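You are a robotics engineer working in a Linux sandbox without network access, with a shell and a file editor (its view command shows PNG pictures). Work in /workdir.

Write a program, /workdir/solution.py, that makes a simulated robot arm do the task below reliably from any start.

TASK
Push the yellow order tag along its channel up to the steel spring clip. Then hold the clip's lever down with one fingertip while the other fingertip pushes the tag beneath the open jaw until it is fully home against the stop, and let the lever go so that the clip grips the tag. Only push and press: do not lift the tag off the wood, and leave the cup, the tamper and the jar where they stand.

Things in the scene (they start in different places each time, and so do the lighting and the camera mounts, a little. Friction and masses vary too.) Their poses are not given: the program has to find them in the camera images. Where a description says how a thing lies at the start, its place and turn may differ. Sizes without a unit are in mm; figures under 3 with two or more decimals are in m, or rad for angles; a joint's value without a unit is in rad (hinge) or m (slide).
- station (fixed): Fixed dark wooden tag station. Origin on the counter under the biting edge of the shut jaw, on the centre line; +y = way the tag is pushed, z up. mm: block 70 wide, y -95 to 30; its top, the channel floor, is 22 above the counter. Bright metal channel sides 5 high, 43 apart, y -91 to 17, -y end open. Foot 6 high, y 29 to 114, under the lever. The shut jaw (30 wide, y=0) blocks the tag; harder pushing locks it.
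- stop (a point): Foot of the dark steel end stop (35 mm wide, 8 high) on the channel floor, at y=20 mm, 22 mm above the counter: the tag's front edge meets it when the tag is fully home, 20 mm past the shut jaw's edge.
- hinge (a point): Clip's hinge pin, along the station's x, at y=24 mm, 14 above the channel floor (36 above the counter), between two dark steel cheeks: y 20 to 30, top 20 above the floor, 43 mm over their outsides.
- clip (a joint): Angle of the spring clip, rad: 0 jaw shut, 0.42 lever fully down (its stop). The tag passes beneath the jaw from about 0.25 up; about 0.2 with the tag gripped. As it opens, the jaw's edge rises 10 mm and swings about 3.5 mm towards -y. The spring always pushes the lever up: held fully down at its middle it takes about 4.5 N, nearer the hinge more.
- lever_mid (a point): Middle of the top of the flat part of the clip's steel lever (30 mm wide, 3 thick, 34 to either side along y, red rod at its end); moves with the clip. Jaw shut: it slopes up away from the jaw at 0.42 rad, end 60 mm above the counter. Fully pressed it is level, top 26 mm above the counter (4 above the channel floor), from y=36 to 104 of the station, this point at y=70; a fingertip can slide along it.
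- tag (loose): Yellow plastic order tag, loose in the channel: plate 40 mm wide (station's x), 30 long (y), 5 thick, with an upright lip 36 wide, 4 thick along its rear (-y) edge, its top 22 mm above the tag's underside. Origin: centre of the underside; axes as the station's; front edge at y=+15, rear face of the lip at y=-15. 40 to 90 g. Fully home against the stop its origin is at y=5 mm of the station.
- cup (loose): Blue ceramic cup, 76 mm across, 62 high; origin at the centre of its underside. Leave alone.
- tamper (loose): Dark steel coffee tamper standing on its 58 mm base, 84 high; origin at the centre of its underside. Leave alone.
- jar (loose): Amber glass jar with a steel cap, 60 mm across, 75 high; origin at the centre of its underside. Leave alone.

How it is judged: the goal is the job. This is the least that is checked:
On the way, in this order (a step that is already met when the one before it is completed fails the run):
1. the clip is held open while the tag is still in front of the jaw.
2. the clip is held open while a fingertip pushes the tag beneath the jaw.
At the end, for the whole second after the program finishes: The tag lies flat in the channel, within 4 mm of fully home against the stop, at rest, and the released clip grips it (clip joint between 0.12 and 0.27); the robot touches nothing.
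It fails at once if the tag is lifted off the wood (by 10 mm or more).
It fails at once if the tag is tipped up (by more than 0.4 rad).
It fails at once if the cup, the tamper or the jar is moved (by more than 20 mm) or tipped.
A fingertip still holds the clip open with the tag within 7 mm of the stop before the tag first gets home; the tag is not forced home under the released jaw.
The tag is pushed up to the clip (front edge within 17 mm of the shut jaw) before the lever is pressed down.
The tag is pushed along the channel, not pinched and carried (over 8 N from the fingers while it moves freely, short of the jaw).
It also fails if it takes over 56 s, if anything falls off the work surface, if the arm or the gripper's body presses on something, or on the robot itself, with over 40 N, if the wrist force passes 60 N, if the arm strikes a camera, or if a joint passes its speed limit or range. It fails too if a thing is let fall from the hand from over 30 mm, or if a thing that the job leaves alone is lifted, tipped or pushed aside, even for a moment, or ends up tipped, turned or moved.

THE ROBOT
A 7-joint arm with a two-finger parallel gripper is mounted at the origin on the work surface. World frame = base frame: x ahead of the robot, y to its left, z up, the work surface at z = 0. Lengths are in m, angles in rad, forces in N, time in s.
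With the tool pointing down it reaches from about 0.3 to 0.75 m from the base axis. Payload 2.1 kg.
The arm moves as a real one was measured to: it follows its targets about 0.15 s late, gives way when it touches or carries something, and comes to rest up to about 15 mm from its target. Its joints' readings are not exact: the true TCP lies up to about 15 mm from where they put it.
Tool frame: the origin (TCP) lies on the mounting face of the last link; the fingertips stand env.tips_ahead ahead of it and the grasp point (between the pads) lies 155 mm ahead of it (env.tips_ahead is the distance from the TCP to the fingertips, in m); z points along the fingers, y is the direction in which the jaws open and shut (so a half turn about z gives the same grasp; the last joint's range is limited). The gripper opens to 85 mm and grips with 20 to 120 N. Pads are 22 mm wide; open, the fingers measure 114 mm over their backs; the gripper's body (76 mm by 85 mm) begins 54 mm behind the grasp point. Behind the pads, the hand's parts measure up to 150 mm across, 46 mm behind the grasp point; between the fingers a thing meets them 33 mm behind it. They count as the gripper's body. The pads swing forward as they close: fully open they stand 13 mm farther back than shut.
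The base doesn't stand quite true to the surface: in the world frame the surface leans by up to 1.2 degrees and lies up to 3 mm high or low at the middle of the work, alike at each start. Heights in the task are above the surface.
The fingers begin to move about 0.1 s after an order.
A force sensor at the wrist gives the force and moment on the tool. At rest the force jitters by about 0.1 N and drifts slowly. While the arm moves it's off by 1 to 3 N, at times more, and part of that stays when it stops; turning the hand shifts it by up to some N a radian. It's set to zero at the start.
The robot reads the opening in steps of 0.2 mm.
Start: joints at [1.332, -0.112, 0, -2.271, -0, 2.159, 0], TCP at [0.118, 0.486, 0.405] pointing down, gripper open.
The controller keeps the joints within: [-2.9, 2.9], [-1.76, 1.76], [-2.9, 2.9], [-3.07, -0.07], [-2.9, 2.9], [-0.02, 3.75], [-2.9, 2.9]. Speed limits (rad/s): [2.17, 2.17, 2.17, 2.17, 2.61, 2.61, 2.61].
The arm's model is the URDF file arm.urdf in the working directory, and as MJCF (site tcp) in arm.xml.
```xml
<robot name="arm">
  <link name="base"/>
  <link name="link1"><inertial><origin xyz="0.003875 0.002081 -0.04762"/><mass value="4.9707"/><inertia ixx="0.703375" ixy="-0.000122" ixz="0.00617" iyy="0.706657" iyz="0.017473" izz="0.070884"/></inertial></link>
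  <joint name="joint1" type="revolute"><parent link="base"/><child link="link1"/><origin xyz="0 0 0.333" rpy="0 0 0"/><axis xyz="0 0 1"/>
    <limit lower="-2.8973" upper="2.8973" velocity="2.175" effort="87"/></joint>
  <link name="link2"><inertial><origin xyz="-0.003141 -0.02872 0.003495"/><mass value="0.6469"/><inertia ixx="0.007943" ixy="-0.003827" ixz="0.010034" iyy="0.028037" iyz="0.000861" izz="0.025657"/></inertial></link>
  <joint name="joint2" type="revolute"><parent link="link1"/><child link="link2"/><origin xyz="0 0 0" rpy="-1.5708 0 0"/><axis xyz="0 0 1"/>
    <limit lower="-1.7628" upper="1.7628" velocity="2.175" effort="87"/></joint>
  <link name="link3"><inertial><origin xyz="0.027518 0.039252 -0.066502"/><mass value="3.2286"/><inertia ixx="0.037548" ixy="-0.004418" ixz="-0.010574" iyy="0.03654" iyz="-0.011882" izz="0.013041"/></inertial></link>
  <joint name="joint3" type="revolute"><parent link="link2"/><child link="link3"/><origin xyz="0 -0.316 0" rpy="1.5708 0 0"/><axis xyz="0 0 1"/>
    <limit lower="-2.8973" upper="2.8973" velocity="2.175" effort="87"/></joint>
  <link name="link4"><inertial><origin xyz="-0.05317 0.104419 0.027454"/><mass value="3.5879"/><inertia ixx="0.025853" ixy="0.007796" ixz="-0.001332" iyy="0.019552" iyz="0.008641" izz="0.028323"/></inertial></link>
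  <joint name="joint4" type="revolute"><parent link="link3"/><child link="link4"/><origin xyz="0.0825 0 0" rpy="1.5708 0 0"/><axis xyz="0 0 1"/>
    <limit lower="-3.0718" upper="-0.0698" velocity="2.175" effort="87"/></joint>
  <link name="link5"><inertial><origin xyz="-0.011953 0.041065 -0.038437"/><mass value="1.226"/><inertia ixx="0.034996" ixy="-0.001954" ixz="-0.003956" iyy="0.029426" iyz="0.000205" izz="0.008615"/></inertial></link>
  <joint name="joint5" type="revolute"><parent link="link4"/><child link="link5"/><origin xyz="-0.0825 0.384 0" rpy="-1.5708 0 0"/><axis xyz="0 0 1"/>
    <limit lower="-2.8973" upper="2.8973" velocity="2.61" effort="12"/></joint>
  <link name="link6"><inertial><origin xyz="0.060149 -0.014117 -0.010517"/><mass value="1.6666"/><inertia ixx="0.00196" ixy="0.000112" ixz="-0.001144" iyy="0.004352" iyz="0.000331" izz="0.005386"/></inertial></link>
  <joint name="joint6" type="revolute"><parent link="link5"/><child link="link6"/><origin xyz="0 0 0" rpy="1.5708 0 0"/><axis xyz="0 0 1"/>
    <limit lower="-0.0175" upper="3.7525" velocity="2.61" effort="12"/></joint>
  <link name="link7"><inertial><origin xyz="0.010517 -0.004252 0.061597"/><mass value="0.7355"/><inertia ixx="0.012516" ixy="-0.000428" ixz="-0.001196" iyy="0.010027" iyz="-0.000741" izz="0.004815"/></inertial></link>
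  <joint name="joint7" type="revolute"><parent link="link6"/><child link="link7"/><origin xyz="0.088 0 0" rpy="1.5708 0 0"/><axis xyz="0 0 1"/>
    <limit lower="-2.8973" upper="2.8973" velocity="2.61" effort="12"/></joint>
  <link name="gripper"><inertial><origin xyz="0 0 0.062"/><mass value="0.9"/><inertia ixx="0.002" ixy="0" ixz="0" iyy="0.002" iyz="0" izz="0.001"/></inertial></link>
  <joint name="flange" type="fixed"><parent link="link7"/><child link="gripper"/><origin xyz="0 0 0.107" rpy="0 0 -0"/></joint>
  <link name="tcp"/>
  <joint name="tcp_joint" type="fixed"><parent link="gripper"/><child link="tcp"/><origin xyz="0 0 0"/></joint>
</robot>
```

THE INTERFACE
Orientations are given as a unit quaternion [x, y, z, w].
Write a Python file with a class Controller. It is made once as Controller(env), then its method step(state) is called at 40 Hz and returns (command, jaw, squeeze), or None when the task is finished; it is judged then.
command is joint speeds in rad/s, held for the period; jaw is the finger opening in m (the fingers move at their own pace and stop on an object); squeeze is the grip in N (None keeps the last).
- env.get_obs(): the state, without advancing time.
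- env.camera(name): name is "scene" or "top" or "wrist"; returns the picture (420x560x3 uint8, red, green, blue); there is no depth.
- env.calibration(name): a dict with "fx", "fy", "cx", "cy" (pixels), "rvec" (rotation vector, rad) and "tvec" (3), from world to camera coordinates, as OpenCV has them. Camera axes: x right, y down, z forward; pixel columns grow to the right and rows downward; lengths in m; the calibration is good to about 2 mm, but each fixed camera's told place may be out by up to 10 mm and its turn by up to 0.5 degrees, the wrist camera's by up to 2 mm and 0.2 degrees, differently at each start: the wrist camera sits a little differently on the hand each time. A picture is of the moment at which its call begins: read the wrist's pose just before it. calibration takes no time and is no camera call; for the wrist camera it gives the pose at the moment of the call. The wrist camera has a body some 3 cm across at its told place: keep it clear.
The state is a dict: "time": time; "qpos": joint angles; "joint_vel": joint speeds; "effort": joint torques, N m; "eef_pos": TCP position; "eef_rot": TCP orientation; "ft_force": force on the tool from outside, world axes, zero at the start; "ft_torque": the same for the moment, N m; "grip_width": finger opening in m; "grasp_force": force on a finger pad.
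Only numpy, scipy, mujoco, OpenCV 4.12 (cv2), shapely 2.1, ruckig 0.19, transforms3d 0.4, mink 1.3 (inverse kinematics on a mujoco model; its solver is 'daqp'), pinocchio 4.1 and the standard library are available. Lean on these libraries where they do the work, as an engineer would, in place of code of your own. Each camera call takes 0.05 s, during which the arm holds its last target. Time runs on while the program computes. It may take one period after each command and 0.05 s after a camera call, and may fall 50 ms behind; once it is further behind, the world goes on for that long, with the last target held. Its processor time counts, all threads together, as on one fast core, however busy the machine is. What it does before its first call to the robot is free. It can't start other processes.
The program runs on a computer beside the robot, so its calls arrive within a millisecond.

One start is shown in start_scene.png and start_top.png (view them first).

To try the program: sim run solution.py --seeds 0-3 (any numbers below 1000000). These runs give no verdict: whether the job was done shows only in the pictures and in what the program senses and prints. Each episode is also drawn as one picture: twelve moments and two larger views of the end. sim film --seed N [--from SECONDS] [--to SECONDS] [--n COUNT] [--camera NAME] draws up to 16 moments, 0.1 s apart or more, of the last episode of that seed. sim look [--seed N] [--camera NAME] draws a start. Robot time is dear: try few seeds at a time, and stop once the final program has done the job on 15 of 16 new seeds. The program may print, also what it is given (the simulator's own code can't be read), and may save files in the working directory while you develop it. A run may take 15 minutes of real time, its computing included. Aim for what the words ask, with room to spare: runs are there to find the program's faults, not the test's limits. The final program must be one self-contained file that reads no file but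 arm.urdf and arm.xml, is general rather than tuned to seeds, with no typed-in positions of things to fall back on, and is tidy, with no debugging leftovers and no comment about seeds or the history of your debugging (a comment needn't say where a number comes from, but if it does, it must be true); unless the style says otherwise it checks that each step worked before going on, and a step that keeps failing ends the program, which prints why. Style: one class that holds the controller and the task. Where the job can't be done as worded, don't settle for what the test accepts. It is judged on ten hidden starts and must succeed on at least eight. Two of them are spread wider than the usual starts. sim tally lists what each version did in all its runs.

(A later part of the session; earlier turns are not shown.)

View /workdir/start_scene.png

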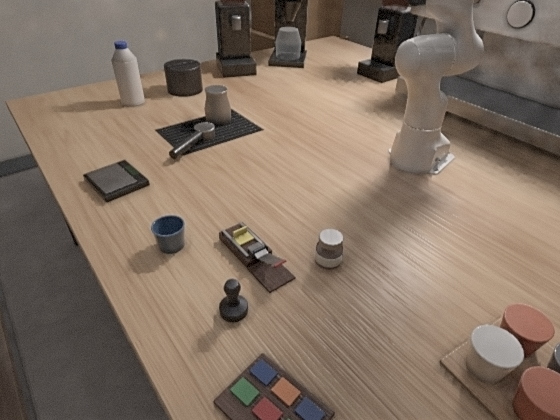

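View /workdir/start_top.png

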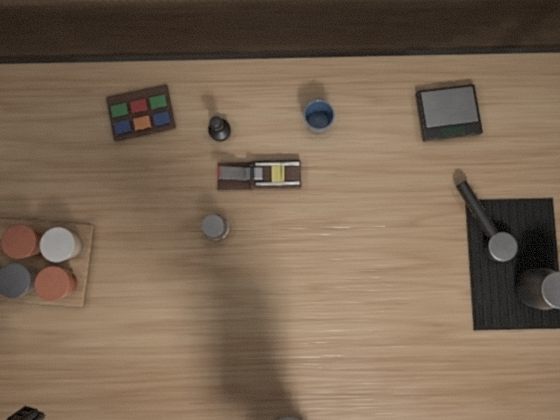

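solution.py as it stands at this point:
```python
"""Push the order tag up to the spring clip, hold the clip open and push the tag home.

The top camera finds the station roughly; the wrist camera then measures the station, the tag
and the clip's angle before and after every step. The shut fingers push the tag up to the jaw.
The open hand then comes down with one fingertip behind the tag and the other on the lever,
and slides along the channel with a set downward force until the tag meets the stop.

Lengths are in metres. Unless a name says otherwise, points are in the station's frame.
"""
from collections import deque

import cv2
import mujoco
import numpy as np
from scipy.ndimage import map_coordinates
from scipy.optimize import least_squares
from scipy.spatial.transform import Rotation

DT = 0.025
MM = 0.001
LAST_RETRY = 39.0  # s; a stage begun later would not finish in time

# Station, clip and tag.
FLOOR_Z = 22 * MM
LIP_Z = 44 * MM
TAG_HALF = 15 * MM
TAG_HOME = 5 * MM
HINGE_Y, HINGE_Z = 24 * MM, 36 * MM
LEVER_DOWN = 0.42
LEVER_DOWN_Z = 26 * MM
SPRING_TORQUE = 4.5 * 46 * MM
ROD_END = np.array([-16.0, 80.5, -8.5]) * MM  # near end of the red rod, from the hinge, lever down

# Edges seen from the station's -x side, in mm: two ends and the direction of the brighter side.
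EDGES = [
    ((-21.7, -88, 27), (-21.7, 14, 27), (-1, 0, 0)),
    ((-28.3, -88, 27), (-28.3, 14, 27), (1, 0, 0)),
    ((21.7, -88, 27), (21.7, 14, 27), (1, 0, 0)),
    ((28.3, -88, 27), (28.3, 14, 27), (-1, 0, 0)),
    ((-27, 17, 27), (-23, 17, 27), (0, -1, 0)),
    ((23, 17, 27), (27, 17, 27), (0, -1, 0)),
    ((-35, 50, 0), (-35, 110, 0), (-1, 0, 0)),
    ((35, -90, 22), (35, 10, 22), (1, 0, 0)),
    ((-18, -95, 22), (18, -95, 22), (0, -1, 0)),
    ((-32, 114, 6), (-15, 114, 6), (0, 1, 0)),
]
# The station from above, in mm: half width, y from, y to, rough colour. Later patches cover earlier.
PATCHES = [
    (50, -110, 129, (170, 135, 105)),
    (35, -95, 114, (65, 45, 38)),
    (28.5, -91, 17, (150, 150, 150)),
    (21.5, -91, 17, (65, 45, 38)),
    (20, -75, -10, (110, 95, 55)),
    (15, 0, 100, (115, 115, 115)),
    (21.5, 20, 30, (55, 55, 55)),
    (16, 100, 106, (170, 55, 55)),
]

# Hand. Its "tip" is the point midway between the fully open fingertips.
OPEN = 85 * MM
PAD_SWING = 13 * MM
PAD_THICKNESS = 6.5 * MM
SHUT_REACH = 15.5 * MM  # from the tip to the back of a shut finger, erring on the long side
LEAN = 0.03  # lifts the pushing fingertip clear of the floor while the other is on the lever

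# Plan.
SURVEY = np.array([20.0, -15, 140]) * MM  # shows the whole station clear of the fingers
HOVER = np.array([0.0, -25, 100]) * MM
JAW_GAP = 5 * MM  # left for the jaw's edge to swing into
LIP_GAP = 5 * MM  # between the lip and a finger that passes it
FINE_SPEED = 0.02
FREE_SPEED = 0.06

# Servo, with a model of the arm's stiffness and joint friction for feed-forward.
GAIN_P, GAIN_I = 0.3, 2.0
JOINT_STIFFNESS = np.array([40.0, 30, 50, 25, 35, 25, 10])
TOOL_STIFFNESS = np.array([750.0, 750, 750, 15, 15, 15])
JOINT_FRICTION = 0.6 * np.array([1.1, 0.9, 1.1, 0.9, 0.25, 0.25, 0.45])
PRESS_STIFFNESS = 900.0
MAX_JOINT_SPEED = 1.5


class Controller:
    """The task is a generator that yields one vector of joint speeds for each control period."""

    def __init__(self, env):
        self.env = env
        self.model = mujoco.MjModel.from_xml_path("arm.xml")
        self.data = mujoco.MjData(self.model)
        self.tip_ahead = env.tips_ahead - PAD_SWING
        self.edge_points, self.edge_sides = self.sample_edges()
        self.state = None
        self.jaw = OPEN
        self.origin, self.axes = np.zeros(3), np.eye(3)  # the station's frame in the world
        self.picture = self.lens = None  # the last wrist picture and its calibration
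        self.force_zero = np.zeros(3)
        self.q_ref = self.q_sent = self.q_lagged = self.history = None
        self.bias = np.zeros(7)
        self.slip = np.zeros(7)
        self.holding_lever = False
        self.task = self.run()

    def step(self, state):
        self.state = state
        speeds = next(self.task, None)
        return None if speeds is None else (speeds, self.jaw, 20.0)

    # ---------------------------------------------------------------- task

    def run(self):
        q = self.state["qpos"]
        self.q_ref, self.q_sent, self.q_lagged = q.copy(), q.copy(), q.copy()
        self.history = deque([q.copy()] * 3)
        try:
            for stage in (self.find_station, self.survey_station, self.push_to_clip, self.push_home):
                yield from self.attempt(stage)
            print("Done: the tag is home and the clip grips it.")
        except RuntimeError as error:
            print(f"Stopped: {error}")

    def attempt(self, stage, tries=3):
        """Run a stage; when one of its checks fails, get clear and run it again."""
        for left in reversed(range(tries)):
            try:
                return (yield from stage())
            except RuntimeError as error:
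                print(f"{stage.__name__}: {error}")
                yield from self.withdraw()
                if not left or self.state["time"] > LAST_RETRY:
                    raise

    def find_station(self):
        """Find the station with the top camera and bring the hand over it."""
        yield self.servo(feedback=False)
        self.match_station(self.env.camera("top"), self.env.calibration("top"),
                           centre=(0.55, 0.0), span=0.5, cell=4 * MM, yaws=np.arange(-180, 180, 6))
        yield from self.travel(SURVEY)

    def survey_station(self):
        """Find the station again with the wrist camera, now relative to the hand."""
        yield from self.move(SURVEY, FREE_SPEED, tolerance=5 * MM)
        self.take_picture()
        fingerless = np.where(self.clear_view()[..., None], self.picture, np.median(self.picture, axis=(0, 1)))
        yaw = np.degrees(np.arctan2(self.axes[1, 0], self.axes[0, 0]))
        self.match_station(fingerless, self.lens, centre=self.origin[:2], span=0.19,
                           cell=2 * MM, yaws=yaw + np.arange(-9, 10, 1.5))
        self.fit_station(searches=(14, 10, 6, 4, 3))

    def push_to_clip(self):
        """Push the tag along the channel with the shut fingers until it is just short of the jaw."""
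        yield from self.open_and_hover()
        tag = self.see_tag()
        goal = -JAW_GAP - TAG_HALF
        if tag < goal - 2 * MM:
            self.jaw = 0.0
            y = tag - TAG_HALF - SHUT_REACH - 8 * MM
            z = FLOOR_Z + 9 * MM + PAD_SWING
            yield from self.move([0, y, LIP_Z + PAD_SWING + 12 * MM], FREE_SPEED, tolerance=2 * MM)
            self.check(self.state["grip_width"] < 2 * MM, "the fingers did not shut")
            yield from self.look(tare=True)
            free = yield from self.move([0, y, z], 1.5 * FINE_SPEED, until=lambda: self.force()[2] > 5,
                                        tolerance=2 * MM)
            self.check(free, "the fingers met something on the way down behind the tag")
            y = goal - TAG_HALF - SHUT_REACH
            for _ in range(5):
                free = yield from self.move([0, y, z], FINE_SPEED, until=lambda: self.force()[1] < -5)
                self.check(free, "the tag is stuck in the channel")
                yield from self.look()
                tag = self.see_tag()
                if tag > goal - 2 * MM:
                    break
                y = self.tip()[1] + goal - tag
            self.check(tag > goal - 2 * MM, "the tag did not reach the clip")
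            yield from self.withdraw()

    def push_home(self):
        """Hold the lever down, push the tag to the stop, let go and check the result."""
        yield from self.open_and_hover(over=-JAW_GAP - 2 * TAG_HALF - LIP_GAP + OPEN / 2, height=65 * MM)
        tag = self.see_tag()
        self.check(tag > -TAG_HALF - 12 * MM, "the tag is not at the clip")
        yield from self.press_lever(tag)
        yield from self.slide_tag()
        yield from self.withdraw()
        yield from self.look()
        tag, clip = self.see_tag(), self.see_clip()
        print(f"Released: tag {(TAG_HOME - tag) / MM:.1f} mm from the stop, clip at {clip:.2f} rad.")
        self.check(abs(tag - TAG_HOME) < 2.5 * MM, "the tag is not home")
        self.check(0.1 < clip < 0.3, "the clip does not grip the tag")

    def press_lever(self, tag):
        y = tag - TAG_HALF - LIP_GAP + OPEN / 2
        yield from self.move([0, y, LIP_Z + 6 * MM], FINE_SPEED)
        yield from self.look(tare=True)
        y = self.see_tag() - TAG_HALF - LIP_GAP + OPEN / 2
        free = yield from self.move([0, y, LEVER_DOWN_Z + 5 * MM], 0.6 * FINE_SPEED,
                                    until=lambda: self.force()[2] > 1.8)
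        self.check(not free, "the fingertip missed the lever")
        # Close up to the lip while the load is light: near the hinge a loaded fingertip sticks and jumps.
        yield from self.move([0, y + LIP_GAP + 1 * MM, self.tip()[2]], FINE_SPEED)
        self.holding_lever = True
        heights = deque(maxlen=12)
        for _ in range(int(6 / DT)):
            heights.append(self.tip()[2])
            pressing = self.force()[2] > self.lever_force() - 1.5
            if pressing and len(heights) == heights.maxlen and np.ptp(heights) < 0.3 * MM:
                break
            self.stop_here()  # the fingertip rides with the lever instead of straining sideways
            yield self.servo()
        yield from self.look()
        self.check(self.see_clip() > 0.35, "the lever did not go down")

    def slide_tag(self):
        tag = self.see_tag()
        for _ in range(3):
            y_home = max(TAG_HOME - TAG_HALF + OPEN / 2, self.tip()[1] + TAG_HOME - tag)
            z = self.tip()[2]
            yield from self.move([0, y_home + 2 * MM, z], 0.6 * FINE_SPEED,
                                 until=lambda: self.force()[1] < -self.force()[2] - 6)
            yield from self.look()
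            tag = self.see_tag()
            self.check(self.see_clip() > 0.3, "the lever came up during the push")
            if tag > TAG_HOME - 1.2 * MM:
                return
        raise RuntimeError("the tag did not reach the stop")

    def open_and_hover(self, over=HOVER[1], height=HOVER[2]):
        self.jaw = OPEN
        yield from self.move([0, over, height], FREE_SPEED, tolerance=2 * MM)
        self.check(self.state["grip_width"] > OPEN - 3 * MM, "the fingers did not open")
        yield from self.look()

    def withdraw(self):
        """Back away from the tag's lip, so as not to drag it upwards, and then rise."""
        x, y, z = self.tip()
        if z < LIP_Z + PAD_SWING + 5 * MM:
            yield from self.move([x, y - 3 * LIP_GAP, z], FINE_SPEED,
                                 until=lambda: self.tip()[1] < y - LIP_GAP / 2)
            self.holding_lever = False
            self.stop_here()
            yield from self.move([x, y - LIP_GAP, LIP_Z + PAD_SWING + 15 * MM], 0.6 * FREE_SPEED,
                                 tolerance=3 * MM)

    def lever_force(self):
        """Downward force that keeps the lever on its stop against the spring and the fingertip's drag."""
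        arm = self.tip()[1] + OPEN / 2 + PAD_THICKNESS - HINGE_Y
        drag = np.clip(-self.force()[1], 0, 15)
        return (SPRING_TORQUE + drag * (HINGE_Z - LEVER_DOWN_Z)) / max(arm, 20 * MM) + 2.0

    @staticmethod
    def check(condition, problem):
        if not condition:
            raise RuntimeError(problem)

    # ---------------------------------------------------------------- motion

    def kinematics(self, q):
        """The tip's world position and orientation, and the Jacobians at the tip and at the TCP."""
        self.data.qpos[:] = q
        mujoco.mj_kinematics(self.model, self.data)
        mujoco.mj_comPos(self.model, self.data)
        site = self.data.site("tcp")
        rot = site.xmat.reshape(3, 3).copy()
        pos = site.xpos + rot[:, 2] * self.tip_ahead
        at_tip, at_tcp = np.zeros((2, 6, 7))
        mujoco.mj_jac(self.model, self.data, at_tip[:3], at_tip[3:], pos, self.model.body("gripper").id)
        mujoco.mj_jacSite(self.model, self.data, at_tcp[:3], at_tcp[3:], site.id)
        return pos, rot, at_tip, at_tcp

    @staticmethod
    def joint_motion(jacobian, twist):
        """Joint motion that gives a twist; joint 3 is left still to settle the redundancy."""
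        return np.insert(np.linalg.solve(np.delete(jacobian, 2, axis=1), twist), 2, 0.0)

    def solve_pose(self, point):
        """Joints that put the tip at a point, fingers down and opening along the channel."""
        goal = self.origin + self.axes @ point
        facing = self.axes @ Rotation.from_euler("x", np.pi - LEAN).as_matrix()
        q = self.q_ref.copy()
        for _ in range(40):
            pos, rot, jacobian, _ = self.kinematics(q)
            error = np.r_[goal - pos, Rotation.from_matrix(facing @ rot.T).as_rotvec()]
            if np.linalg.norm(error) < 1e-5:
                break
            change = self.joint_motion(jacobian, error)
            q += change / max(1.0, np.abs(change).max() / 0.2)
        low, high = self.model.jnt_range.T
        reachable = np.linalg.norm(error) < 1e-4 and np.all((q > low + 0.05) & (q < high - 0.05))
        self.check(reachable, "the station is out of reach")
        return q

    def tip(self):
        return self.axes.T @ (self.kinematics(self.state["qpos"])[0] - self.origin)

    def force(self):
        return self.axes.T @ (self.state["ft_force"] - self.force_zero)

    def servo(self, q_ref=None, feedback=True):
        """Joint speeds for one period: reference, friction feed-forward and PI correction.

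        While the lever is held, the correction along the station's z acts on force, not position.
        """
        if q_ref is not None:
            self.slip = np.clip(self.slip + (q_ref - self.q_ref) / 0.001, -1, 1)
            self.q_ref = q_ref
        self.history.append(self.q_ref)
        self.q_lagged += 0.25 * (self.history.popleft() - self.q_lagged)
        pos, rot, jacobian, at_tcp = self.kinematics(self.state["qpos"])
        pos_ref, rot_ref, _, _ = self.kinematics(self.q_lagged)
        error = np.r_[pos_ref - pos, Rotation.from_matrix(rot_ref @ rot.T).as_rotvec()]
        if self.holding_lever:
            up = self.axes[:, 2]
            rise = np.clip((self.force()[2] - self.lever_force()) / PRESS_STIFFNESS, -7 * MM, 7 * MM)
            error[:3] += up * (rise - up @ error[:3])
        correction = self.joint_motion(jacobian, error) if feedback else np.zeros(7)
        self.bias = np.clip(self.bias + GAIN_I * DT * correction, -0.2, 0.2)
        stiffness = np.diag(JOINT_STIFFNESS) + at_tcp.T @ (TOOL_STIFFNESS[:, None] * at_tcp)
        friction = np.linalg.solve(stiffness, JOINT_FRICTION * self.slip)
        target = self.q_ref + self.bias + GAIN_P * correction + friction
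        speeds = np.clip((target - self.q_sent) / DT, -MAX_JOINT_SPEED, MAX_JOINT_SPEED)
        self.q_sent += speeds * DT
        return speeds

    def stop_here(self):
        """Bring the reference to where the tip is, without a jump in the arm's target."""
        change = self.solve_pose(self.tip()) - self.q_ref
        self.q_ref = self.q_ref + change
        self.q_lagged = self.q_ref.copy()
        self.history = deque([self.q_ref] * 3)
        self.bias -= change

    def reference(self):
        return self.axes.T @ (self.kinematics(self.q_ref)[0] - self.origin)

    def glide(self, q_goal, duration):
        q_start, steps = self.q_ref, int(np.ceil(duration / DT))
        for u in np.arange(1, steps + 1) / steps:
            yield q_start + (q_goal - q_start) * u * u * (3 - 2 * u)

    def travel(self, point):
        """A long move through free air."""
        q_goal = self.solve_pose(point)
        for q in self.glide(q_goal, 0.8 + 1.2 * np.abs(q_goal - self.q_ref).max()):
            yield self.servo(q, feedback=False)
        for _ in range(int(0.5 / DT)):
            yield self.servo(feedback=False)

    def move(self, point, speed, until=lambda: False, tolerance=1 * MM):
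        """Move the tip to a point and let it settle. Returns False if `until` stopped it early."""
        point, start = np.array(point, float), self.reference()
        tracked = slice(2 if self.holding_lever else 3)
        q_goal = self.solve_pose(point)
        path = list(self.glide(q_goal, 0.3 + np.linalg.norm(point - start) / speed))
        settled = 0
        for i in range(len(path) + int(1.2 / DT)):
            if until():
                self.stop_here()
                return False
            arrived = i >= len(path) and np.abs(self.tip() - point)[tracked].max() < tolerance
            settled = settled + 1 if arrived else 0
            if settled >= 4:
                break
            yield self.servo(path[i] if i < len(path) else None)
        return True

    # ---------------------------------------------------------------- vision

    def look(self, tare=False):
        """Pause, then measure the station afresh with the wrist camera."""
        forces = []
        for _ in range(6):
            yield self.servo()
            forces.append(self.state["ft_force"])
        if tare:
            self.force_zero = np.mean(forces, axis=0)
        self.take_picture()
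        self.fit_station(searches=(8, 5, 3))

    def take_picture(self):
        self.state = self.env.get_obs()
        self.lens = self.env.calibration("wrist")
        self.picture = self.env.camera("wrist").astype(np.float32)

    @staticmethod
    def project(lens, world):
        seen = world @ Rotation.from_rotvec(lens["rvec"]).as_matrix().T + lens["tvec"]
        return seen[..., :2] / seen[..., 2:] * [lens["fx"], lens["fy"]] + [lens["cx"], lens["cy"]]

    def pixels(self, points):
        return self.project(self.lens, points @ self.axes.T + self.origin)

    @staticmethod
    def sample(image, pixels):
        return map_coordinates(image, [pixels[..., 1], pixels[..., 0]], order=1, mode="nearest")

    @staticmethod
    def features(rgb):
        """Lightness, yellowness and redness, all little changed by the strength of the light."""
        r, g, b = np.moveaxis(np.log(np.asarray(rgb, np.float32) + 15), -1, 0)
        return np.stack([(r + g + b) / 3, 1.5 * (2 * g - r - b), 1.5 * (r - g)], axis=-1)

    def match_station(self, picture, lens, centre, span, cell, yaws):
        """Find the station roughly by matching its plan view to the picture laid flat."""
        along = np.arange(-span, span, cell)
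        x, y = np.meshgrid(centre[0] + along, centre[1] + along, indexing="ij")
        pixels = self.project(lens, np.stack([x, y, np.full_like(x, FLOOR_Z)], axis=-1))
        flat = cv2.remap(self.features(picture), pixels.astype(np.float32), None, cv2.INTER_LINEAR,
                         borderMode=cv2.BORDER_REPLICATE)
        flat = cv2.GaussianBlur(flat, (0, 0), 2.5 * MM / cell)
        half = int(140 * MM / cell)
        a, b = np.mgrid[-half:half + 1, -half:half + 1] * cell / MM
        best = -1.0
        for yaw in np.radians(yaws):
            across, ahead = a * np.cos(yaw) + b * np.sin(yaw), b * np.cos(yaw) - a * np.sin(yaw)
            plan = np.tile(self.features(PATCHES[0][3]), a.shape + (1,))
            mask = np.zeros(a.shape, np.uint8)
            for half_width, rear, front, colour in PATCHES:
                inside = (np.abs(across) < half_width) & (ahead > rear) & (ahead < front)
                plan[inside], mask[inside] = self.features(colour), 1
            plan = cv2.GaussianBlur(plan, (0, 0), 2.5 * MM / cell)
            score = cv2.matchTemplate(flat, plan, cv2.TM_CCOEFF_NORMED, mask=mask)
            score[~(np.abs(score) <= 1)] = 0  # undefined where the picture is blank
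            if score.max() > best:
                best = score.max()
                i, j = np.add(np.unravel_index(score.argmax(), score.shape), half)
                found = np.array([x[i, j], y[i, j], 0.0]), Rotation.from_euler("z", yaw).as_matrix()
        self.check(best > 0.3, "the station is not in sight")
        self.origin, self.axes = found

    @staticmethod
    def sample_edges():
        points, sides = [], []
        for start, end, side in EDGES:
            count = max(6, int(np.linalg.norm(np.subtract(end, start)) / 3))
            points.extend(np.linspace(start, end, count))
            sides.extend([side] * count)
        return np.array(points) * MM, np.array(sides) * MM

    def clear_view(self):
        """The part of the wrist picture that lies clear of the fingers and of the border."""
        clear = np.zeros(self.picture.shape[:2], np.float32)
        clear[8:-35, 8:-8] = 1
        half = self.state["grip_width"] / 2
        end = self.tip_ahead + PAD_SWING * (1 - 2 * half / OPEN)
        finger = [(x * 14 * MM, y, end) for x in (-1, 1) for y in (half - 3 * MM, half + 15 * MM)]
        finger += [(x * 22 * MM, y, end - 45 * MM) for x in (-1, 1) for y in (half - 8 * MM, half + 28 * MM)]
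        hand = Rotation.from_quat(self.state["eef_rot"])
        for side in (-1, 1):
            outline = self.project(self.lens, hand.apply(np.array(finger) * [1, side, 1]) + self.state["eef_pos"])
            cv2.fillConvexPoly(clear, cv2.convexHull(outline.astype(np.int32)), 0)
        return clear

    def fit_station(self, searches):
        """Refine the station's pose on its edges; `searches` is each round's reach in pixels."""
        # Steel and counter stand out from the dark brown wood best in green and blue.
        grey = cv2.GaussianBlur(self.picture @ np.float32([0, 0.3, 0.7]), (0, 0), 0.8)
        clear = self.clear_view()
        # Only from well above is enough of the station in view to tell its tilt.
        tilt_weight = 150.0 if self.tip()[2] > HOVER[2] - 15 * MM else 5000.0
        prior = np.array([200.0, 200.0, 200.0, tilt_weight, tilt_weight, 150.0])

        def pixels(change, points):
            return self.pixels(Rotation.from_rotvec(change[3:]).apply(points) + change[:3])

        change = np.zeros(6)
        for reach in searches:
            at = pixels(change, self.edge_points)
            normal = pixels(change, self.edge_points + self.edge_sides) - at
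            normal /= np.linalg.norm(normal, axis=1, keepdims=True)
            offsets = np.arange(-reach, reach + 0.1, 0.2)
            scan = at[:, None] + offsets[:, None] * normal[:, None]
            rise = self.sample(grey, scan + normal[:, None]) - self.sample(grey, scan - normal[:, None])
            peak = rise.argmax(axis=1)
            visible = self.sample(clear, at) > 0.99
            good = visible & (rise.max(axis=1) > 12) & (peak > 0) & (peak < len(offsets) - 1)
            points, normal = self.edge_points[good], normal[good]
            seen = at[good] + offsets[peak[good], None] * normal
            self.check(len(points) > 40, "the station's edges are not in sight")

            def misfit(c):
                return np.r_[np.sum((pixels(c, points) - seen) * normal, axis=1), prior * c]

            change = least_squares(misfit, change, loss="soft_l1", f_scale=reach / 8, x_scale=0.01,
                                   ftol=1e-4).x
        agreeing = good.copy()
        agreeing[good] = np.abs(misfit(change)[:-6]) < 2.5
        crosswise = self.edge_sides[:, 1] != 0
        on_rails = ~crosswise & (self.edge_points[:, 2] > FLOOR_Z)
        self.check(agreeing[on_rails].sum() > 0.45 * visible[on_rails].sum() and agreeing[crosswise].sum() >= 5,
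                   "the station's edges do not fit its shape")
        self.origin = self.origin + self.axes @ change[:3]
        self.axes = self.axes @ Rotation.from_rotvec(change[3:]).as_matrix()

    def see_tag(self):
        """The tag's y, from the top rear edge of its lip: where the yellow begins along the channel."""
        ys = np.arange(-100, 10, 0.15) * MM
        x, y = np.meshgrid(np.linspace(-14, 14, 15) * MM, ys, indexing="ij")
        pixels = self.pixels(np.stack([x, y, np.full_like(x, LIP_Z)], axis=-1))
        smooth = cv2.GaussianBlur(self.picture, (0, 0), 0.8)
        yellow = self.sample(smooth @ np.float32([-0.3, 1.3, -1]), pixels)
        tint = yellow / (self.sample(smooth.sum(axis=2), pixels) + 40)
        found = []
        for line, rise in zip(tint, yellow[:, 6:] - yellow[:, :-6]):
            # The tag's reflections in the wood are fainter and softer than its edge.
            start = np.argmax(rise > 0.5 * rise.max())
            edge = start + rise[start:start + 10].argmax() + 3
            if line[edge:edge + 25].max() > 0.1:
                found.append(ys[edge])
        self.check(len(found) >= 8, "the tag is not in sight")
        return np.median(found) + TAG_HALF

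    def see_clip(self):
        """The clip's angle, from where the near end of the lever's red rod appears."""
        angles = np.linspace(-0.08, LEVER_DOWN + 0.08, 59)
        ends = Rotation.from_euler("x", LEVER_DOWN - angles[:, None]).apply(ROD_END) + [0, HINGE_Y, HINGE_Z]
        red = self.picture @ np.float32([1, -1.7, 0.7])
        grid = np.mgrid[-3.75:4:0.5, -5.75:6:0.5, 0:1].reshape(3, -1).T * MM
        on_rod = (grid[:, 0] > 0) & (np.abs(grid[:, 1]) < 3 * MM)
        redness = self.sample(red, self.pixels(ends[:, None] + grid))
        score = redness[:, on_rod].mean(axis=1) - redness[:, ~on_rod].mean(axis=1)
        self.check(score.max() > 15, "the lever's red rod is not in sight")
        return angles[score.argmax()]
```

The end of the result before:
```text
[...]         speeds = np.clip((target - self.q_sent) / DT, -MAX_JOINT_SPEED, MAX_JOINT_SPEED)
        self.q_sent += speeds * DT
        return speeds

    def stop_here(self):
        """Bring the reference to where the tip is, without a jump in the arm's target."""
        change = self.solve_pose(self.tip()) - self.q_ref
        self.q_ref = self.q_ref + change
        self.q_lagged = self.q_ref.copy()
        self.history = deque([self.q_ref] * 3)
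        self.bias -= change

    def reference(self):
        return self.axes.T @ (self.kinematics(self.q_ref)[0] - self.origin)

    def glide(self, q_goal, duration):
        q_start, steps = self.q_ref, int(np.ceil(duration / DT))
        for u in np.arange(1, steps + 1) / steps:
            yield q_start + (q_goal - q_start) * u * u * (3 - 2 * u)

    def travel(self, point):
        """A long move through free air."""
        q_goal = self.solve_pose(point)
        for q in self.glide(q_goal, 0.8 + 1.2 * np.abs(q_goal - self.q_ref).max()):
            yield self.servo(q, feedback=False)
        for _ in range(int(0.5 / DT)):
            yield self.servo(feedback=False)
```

```bash
cd /workdir; python - <<'E'
s=open('solution.py').read()
def rep(a,b):
    global s
    assert s.count(a)==1,a
    s=s.replace(a,b)
rep("TAG_HOME - 1.2 * MM","TAG_HOME - 1.5 * MM")
rep("""        fingerless = np.where(self.clear_view()[..., None], self.picture, np.median(self.picture, axis=(0, 1)))
""","""        counter = np.median(self.picture, axis=(0, 1))
        fingerless = np.where(self.clear_view()[..., None], self.picture, counter)
""")
rep("""            outline = self.project(self.lens, hand.apply(np.array(finger) * [1, side, 1]) + self.state["eef_pos"])
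""","""            corners = hand.apply(np.array(finger) * [1, side, 1]) + self.state["eef_pos"]
            outline = self.project(self.lens, corners)
""")
rep("""        self.check(agreeing[on_rails].sum() > 0.45 * visible[on_rails].sum() and agreeing[crosswise].sum() >= 5,
                   "the station's edges do not fit its shape")
""","""        self.check(agreeing[on_rails].sum() > 0.45 * visible[on_rails].sum(), "the channel's sides do not fit")
        self.check(agreeing[crosswise].sum() >= 5, "the station's ends do not fit")
""")
rep("    def press_lever(self, tag):\n",'    def press_lever(self, tag):\n        """Come down with one fingertip behind the lip and press the lever to its stop with the other."""\n')
rep("    def slide_tag(self):\n",'    def slide_tag(self):\n        """Slide the hand along the held lever until the tag is seen at the stop."""\n')
rep("with a set downward force","with a controlled downward force")
open('solution.py','w').write(s)
E
sed -n '348,$p' solution.py; sim run solution.py --seeds 100-103
```

```text
            yield self.servo(feedback=False)

    def move(self, point, speed, until=lambda: False, tolerance=1 * MM):
        """Move the tip to a point and let it settle. Returns False if `until` stopped it early."""
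        point, start = np.array(point, float), self.reference()
        tracked = slice(2 if self.holding_lever else 3)
        q_goal = self.solve_pose(point)
        path = list(self.glide(q_goal, 0.3 + np.linalg.norm(point - start) / speed))
        settled = 0
        for i in range(len(path) + int(1.2 / DT)):
            if until():
                self.stop_here()
                return False
            arrived = i >= len(path) and np.abs(self.tip() - point)[tracked].max() < tolerance
            settled = settled + 1 if arrived else 0
            if settled >= 4:
                break
            yield self.servo(path[i] if i < len(path) else None)
        return True

    # ---------------------------------------------------------------- vision

    def look(self, tare=False):
        """Pause, then measure the station afresh with the wrist camera."""
        forces = []
        for _ in range(6):
            yield self.servo()
            forces.append(self.state["ft_force"])
        if tare:
            self.force_zero = np.mean(forces, axis=0)
        self.take_picture()
        self.fit_station(searches=(8, 5, 3))

    def take_picture(self):
        self.state = self.env.get_obs()
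        self.lens = self.env.calibration("wrist")
        self.picture = self.env.camera("wrist").astype(np.float32)

    @staticmethod
    def project(lens, world):
        seen = world @ Rotation.from_rotvec(lens["rvec"]).as_matrix().T + lens["tvec"]
        return seen[..., :2] / seen[..., 2:] * [lens["fx"], lens["fy"]] + [lens["cx"], lens["cy"]]

    def pixels(self, points):
        return self.project(self.lens, points @ self.axes.T + self.origin)

    @staticmethod
    def sample(image, pixels):
        return map_coordinates(image, [pixels[..., 1], pixels[..., 0]], order=1, mode="nearest")

    @staticmethod
    def features(rgb):
        """Lightness, yellowness and redness, all little changed by the strength of the light."""
        r, g, b = np.moveaxis(np.log(np.asarray(rgb, np.float32) + 15), -1, 0)
        return np.stack([(r + g + b) / 3, 1.5 * (2 * g - r - b), 1.5 * (r - g)], axis=-1)

    def match_station(self, picture, lens, centre, span, cell, yaws):
        """Find the station roughly by matching its plan view to the picture laid flat."""
        along = np.arange(-span, span, cell)
        x, y = np.meshgrid(centre[0] + along, centre[1] + along, indexing="ij")
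        pixels = self.project(lens, np.stack([x, y, np.full_like(x, FLOOR_Z)], axis=-1))
        flat = cv2.remap(self.features(picture), pixels.astype(np.float32), None, cv2.INTER_LINEAR,
                         borderMode=cv2.BORDER_REPLICATE)
        flat = cv2.GaussianBlur(flat, (0, 0), 2.5 * MM / cell)
        half = int(140 * MM / cell)
        a, b = np.mgrid[-half:half + 1, -half:half + 1] * cell / MM
        best = -1.0
        for yaw in np.radians(yaws):
            across, ahead = a * np.cos(yaw) + b * np.sin(yaw), b * np.cos(yaw) - a * np.sin(yaw)
            plan = np.tile(self.features(PATCHES[0][3]), a.shape + (1,))
            mask = np.zeros(a.shape, np.uint8)
            for half_width, rear, front, colour in PATCHES:
                inside = (np.abs(across) < half_width) & (ahead > rear) & (ahead < front)
                plan[inside], mask[inside] = self.features(colour), 1
            plan = cv2.GaussianBlur(plan, (0, 0), 2.5 * MM / cell)
            score = cv2.matchTemplate(flat, plan, cv2.TM_CCOEFF_NORMED, mask=mask)
            score[~(np.abs(score) <= 1)] = 0  # undefined where the picture is blank
            if score.max() > best:
                best = score.max()
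                i, j = np.add(np.unravel_index(score.argmax(), score.shape), half)
                found = np.array([x[i, j], y[i, j], 0.0]), Rotation.from_euler("z", yaw).as_matrix()
        self.check(best > 0.3, "the station is not in sight")
        self.origin, self.axes = found

    @staticmethod
    def sample_edges():
        points, sides = [], []
        for start, end, side in EDGES:
            count = max(6, int(np.linalg.norm(np.subtract(end, start)) / 3))
            points.extend(np.linspace(start, end, count))
            sides.extend([side] * count)
        return np.array(points) * MM, np.array(sides) * MM

    def clear_view(self):
        """The part of the wrist picture that lies clear of the fingers and of the border."""
        clear = np.zeros(self.picture.shape[:2], np.float32)
        clear[8:-35, 8:-8] = 1
        half = self.state["grip_width"] / 2
        end = self.tip_ahead + PAD_SWING * (1 - 2 * half / OPEN)
        finger = [(x * 14 * MM, y, end) for x in (-1, 1) for y in (half - 3 * MM, half + 15 * MM)]
        finger += [(x * 22 * MM, y, end - 45 * MM) for x in (-1, 1) for y in (half - 8 * MM, half + 28 * MM)]
        hand = Rotation.from_quat(self.state["eef_rot"])
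        for side in (-1, 1):
            corners = hand.apply(np.array(finger) * [1, side, 1]) + self.state["eef_pos"]
            outline = self.project(self.lens, corners)
            cv2.fillConvexPoly(clear, cv2.convexHull(outline.astype(np.int32)), 0)
        return clear

    def fit_station(self, searches):
        """Refine the station's pose on its edges; `searches` is each round's reach in pixels."""
        # Steel and counter stand out from the dark brown wood best in green and blue.
        grey = cv2.GaussianBlur(self.picture @ np.float32([0, 0.3, 0.7]), (0, 0), 0.8)
        clear = self.clear_view()
        # Only from well above is enough of the station in view to tell its tilt.
        tilt_weight = 150.0 if self.tip()[2] > HOVER[2] - 15 * MM else 5000.0
        prior = np.array([200.0, 200.0, 200.0, tilt_weight, tilt_weight, 150.0])

        def pixels(change, points):
            return self.pixels(Rotation.from_rotvec(change[3:]).apply(points) + change[:3])

        change = np.zeros(6)
        for reach in searches:
            at = pixels(change, self.edge_points)
            normal = pixels(change, self.edge_points + self.edge_sides) - at
            normal /= np.linalg.norm(normal, axis=1, keepdims=True)
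            offsets = np.arange(-reach, reach + 0.1, 0.2)
            scan = at[:, None] + offsets[:, None] * normal[:, None]
            rise = self.sample(grey, scan + normal[:, None]) - self.sample(grey, scan - normal[:, None])
            peak = rise.argmax(axis=1)
            visible = self.sample(clear, at) > 0.99
            good = visible & (rise.max(axis=1) > 12) & (peak > 0) & (peak < len(offsets) - 1)
            points, normal = self.edge_points[good], normal[good]
            seen = at[good] + offsets[peak[good], None] * normal
            self.check(len(points) > 40, "the station's edges are not in sight")

            def misfit(c):
                return np.r_[np.sum((pixels(c, points) - seen) * normal, axis=1), prior * c]

            change = least_squares(misfit, change, loss="soft_l1", f_scale=reach / 8, x_scale=0.01,
                                   ftol=1e-4).x
        agreeing = good.copy()
        agreeing[good] = np.abs(misfit(change)[:-6]) < 2.5
        crosswise = self.edge_sides[:, 1] != 0
        on_rails = ~crosswise & (self.edge_points[:, 2] > FLOOR_Z)
        self.check(agreeing[on_rails].sum() > 0.45 * visible[on_rails].sum(), "the channel's sides do not fit")
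        self.check(agreeing[crosswise].sum() >= 5, "the station's ends do not fit")
        self.origin = self.origin + self.axes @ change[:3]
        self.axes = self.axes @ Rotation.from_rotvec(change[3:]).as_matrix()

    def see_tag(self):
        """The tag's y, from the top rear edge of its lip: where the yellow begins along the channel."""
        ys = np.arange(-100, 10, 0.15) * MM
        x, y = np.meshgrid(np.linspace(-14, 14, 15) * MM, ys, indexing="ij")
        pixels = self.pixels(np.stack([x, y, np.full_like(x, LIP_Z)], axis=-1))
        smooth = cv2.GaussianBlur(self.picture, (0, 0), 0.8)
        yellow = self.sample(smooth @ np.float32([-0.3, 1.3, -1]), pixels)
        tint = yellow / (self.sample(smooth.sum(axis=2), pixels) + 40)
        found = []
        for line, rise in zip(tint, yellow[:, 6:] - yellow[:, :-6]):
            # The tag's reflections in the wood are fainter and softer than its edge.
            start = np.argmax(rise > 0.5 * rise.max())
            edge = start + rise[start:start + 10].argmax() + 3
            if line[edge:edge + 25].max() > 0.1:
                found.append(ys[edge])
        self.check(len(found) >= 8, "the tag is not in sight")
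        return np.median(found) + TAG_HALF

    def see_clip(self):
        """The clip's angle, from where the near end of the lever's red rod appears."""
        angles = np.linspace(-0.08, LEVER_DOWN + 0.08, 59)
        ends = Rotation.from_euler("x", LEVER_DOWN - angles[:, None]).apply(ROD_END) + [0, HINGE_Y, HINGE_Z]
        red = self.picture @ np.float32([1, -1.7, 0.7])
        grid = np.mgrid[-3.75:4:0.5, -5.75:6:0.5, 0:1].reshape(3, -1).T * MM
        on_rod = (grid[:, 0] > 0) & (np.abs(grid[:, 1]) < 3 * MM)
        redness = self.sample(red, self.pixels(ends[:, None] + grid))
        score = redness[:, on_rod].mean(axis=1) - redness[:, ~on_rod].mean(axis=1)
        self.check(score.max() > 15, "the lever's red rod is not in sight")
        return angles[score.argmax()]
seed 100: ran (30.32 s, 1.45 s of it while the program computed)
  peaks (forces smoothed over 0.04 s; joint_speed as a share of its limit): {'wrist_N': 15.19, 'joint_speed': 0.37}
  printed:
    Released: tag 0.6 mm from the stop, clip at 0.20 rad.
    Done: the tag is home and the clip grips it.
seed 101: ran (29.71 s, 1.46 s of it while the program computed)
  peaks (forces smoothed over 0.04 s; joint_speed as a share of its limit): {'wrist_N': 19.58, 'joint_speed': 0.38}
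  printed:
    Released: tag 0.6 mm from the stop, clip at 0.20 rad.
    Done: the tag is home and the clip grips it.
seed 102: ran (31.14 s, 1.42 s of it while the program computed)
  peaks (forces smoothed over 0.04 s; joint_speed as a share of its limit): {'wrist_N': 15.92, 'joint_speed': 0.4}
  printed:
    Released: tag 0.4 mm from the stop, clip at 0.20 rad.
    Done: the tag is home and the clip grips it.
seed 103: ran (31.03 s, 1.46 s of it while the program computed)
  peaks (forces smoothed over 0.04 s; joint_speed as a share of its limit): {'wrist_N': 21.06, 'joint_speed': 0.4}
  printed:
    Released: tag 0.7 mm from the stop, clip at 0.20 rad.
    Done: the tag is home and the clip grips it.
seed 100 drawn, picture: /workdir/pics/film_23_100.png
seed 101 drawn, picture: /workdir/pics/film_23_101.png
seed 102 drawn, picture: /workdir/pics/film_23_102.png
seed 103 drawn, picture: /workdir/pics/film_23_103.png
4 run
```

```bash
cd /workdir; sim film --seed 103 --from 8 --to 30 --n 16 --camera wrist
```

```bash
cd /workdir; sim run solution.py --seeds 104-109 | grep -v drawn
```

```text
picture: /workdir/pics/part_0_103.png
```

```text
seed 104: ran (29.37 s, 1.45 s of it while the program computed)
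  peaks (forces smoothed over 0.04 s; joint_speed as a share of its limit): {'wrist_N': 21.44, 'joint_speed': 0.35}
  printed:
    Released: tag 0.6 mm from the stop, clip at 0.18 rad.
    Done: the tag is home and the clip grips it.
seed 105: ran (29.16 s, 1.48 s of it while the program computed)
  peaks (forces smoothed over 0.04 s; joint_speed as a share of its limit): {'wrist_N': 20.1, 'joint_speed': 0.37}
  printed:
    Released: tag 0.4 mm from the stop, clip at 0.19 rad.
    Done: the tag is home and the clip grips it.
seed 106: ran (30.67 s, 1.48 s of it while the program computed)
  peaks (forces smoothed over 0.04 s; joint_speed as a share of its limit): {'wrist_N': 22.98, 'joint_speed': 0.41}
  printed:
    Released: tag 0.4 mm from the stop, clip at 0.18 rad.
    Done: the tag is home and the clip grips it.
seed 107: ran (31.08 s, 1.48 s of it while the program computed)
  peaks (forces smoothed over 0.04 s; joint_speed as a share of its limit): {'wrist_N': 16.9, 'joint_speed': 0.38}
  printed:
    Released: tag 0.7 mm from the stop, clip at 0.20 rad.
    Done: the tag is home and the clip grips it.
seed 108: ran (31.0 s, 1.45 s of it while the program computed)
  peaks (forces smoothed over 0.04 s; joint_speed as a share of its limit): {'wrist_N': 14.49, 'joint_speed': 0.38}
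  printed:
    Released: tag 0.4 mm from the stop, clip at 0.20 rad.
    Done: the tag is home and the clip grips it.
seed 109: ran (29.67 s, 1.45 s of it while the program computed)
  peaks (forces smoothed over 0.04 s; joint_speed as a share of its limit): {'wrist_N': 16.8, 'joint_speed': 0.35}
  printed:
    Released: tag 0.6 mm from the stop, clip at 0.19 rad.
    Done: the tag is home and the clip grips it.
6 run
```

View /workdir/pics/part_0_103.png

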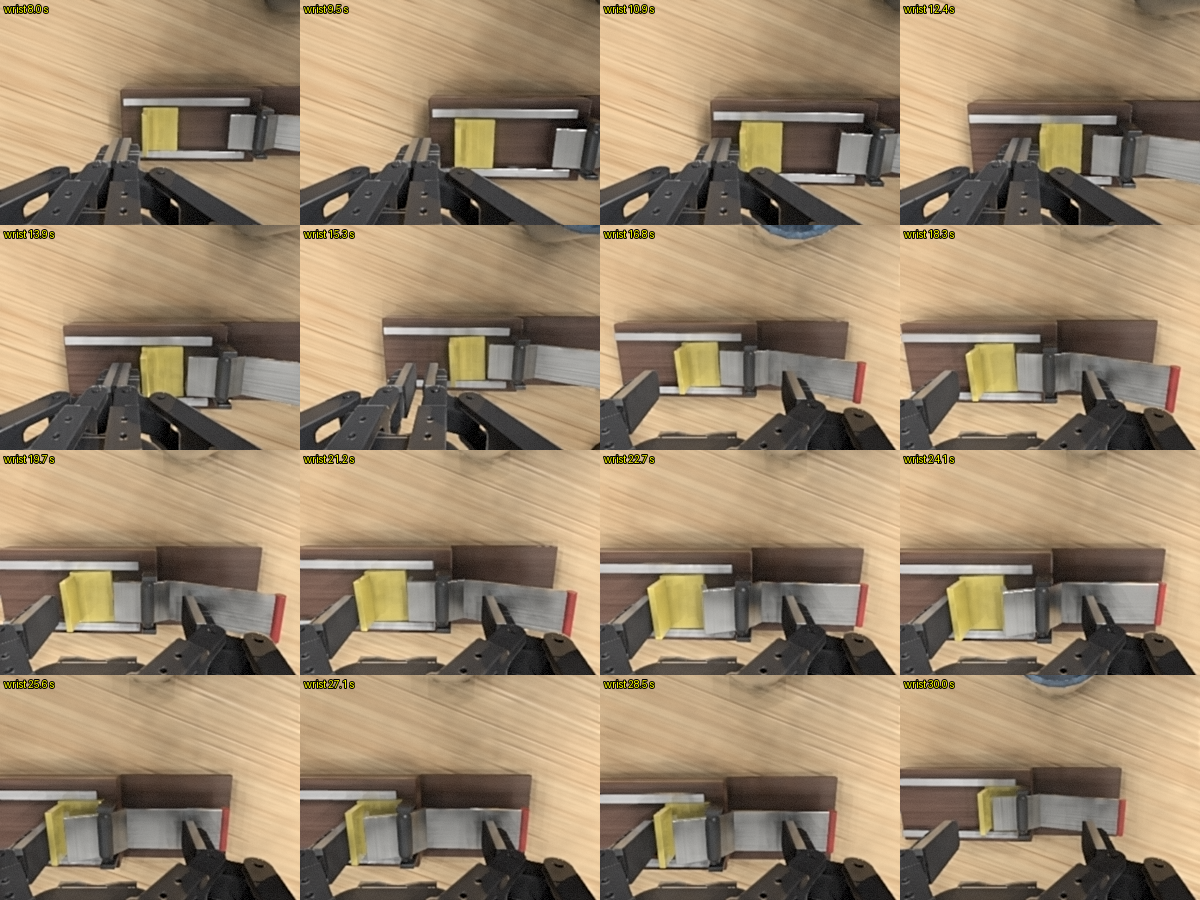

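```bash
cd /workdir; sim run solution.py --seeds 110-115 | grep -v drawn; sim tally | tail -3
python - <<'E'
import glob,cv2,numpy as np
im=[]
for s in range(100,116):
    f=sorted(glob.glob(f'pics/film_*_{s}.png'))[-1];im.append(cv2.imread(f)[675+130:675+370,:600])
cv2.imwrite('m.png',np.vstack([np.hstack(im[i:i+4]) for i in range(0,16,4)]))
E
```

```bash
cd /workdir; python - <<'E'
from solution import *
class E: tips_ahead=.1734
c=Controller(E)
for x in(.36,.42,.55,.7,.74,.77):
    bad=[]
    for y in(-.2,0,.2):
        for yaw in range(-90,91,15):
            c.q_ref=np.array([1.332,-.112,0,-2.271,0,2.159,0]);c.origin=np.array([x,y,0]);c.axes=Rotation.from_euler('z',yaw,degrees=True).as_matrix()
            try:
                for p in(SURVEY,HOVER,[0,-.11,.069],[0,-.11,.044],[0,.035,.027],[0,.03,.072]):c.q_ref=c.solve_pose(np.array(p))
            except RuntimeError:bad.append((y,yaw))
    print(x,len(bad),bad)
E
```

View /workdir/m.png

```text
seed 110: ran (30.35 s, 1.5 s of it while the program computed)
  peaks (forces smoothed over 0.04 s; joint_speed as a share of its limit): {'wrist_N': 15.07, 'joint_speed': 0.39}
  printed:
    Released: tag 0.6 mm from the stop, clip at 0.20 rad.
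    Done: the tag is home and the clip grips it.
seed 111: ran (31.67 s, 1.48 s of it while the program computed)
  peaks (forces smoothed over 0.04 s; joint_speed as a share of its limit): {'wrist_N': 16.39, 'joint_speed': 0.38}
  printed:
    Released: tag 0.4 mm from the stop, clip at 0.21 rad.
    Done: the tag is home and the clip grips it.
seed 112: ran (30.27 s, 1.49 s of it while the program computed)
  peaks (forces smoothed over 0.04 s; joint_speed as a share of its limit): {'wrist_N': 16.46, 'joint_speed': 0.38}
  printed:
    Released: tag 0.6 mm from the stop, clip at 0.20 rad.
    Done: the tag is home and the clip grips it.
seed 113: ran (29.4 s, 1.5 s of it while the program computed)
  peaks (forces smoothed over 0.04 s; joint_speed as a share of its limit): {'wrist_N': 22.57, 'joint_speed': 0.4}
  printed:
    Released: tag 0.4 mm from the stop, clip at 0.17 rad.
    Done: the tag is home and the clip grips it.
seed 114: ran (30.73 s, 1.51 s of it while the program computed)
  peaks (forces smoothed over 0.04 s; joint_speed as a share of its limit): {'wrist_N': 21.4, 'joint_speed': 0.41}
  printed:
    Released: tag 0.7 mm from the stop, clip at 0.19 rad.
    Done: the tag is home and the clip grips it.
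seed 115: ran (31.09 s, 1.52 s of it while the program computed)
  peaks (forces smoothed over 0.04 s; joint_speed as a share of its limit): {'wrist_N': 25.29, 'joint_speed': 0.36}
  printed:
    Released: tag 0.6 mm from the stop, clip at 0.17 rad.
    Done: the tag is home and the clip grips it.
6 run
version 6, dbg.py: 4 runs, on seeds 1,3,9,11; peak wrist force 20 N, highest fall 0 mm, largest shift of a thing to be left alone 0 mm
version 7, dbg.py: 4 runs, on seeds 1,9,14-15; peak wrist force 24 N, highest fall 0 mm, largest shift of a thing to be left alone 0 mm
version 8, solution.py as it stands: 16 runs, on seeds 100-115; peak wrist force 25 N, highest fall 0 mm, largest shift of a thing to be left alone 0 mm
```

```text
0.36 4 [(0, -90), (0, -75), (0, -60), (0, -45)]
0.42 0 []
0.55 0 []
0.7 6 [(-0.2, 45), (-0.2, 60), (-0.2, 75), (-0.2, 90), (0.2, 75), (0.2, 90)]
0.74 18 [(-0.2, -90), (-0.2, 15), (-0.2, 30), (-0.2, 45), (-0.2, 60), (-0.2, 75), (-0.2, 90), (0, 45), (0, 60), (0, 75), (0, 90), (0.2, -90), (0.2, -75), (0.2, -60), (0.2, 45), (0.2, 60), (0.2, 75), (0.2, 90)]
0.77 34 [(-0.2, -90), (-0.2, -75), (-0.2, -60), (-0.2, -45), (-0.2, -30), (-0.2, -15), (-0.2, 0), (-0.2, 15), (-0.2, 30), (-0.2, 45), (-0.2, 60), (-0.2, 75), (-0.2, 90), (0, -90), (0, -75), (0, -60), (0, 30), (0, 45), (0, 60), (0, 75), (0, 90), (0.2, -90), (0.2, -75), (0.2, -60), (0.2, -45), (0.2, -30), (0.2, -15), (0.2, 0), (0.2, 15), (0.2, 30), (0.2, 45), (0.2, 60), (0.2, 75), (0.2, 90)]
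```

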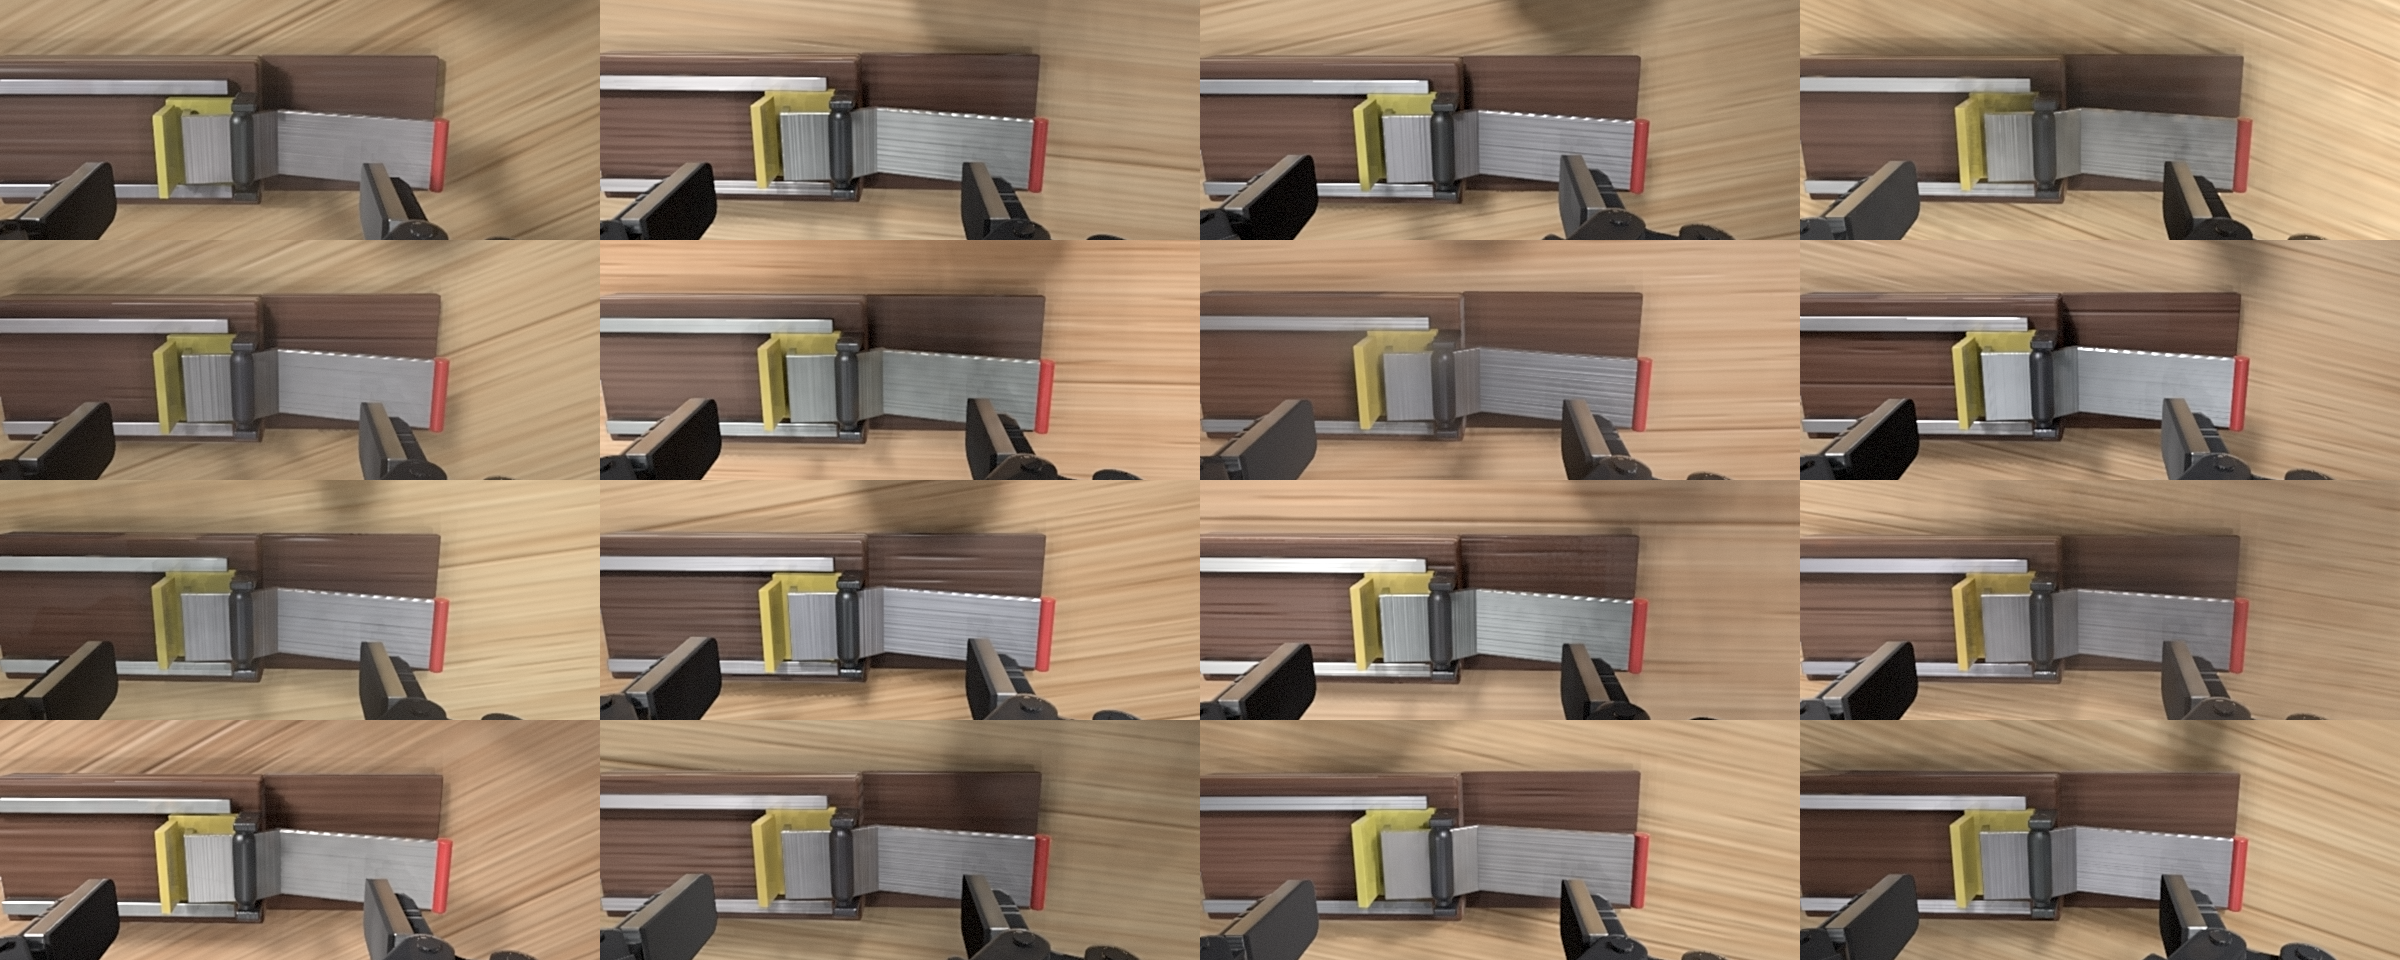

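```bash
cd /workdir; mkdir -p dev; for f in *.py; do [ $f = solution.py ] || mv $f dev/; done; mv d m.png m2.png dev/; rm -rf __pycache__; ls; sim tally
```

```text
arm.urdf
arm.xml
dev
pics
solution.py
start_scene.png
start_top.png
version 1, grab.py: 2 runs, on seeds 0-1; peak wrist force 0 N, highest fall 0 mm, largest shift of a thing to be left alone 0 mm
version 2, probe.py: 2 runs, on seeds 0-1; peak wrist force 1 N, highest fall 0 mm, largest shift of a thing to be left alone 0 mm
version 3, dbg.py: 1 runs, on seeds 0; peak wrist force 23 N, highest fall 0 mm, largest shift of a thing to be left alone 0 mm
version 4, dbg.py: 3 runs, on seeds 1-3; peak wrist force 28 N, highest fall 0 mm, largest shift of a thing to be left alone 0 mm
version 5, dbg.py: 3 runs, on seeds 1-3; peak wrist force 15 N, highest fall 0 mm, largest shift of a thing to be left alone 0 mm
version 6, dbg.py: 4 runs, on seeds 1,3,9,11; peak wrist force 20 N, highest fall 0 mm, largest shift of a thing to be left alone 0 mm
version 7, dbg.py: 4 runs, on seeds 1,9,14-15; peak wrist force 24 N, highest fall 0 mm, largest shift of a thing to be left alone 0 mm
version 8, solution.py as it stands: 16 runs, on seeds 100-115; peak wrist force 25 N, highest fall 0 mm, largest shift of a thing to be left alone 0 mm
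```

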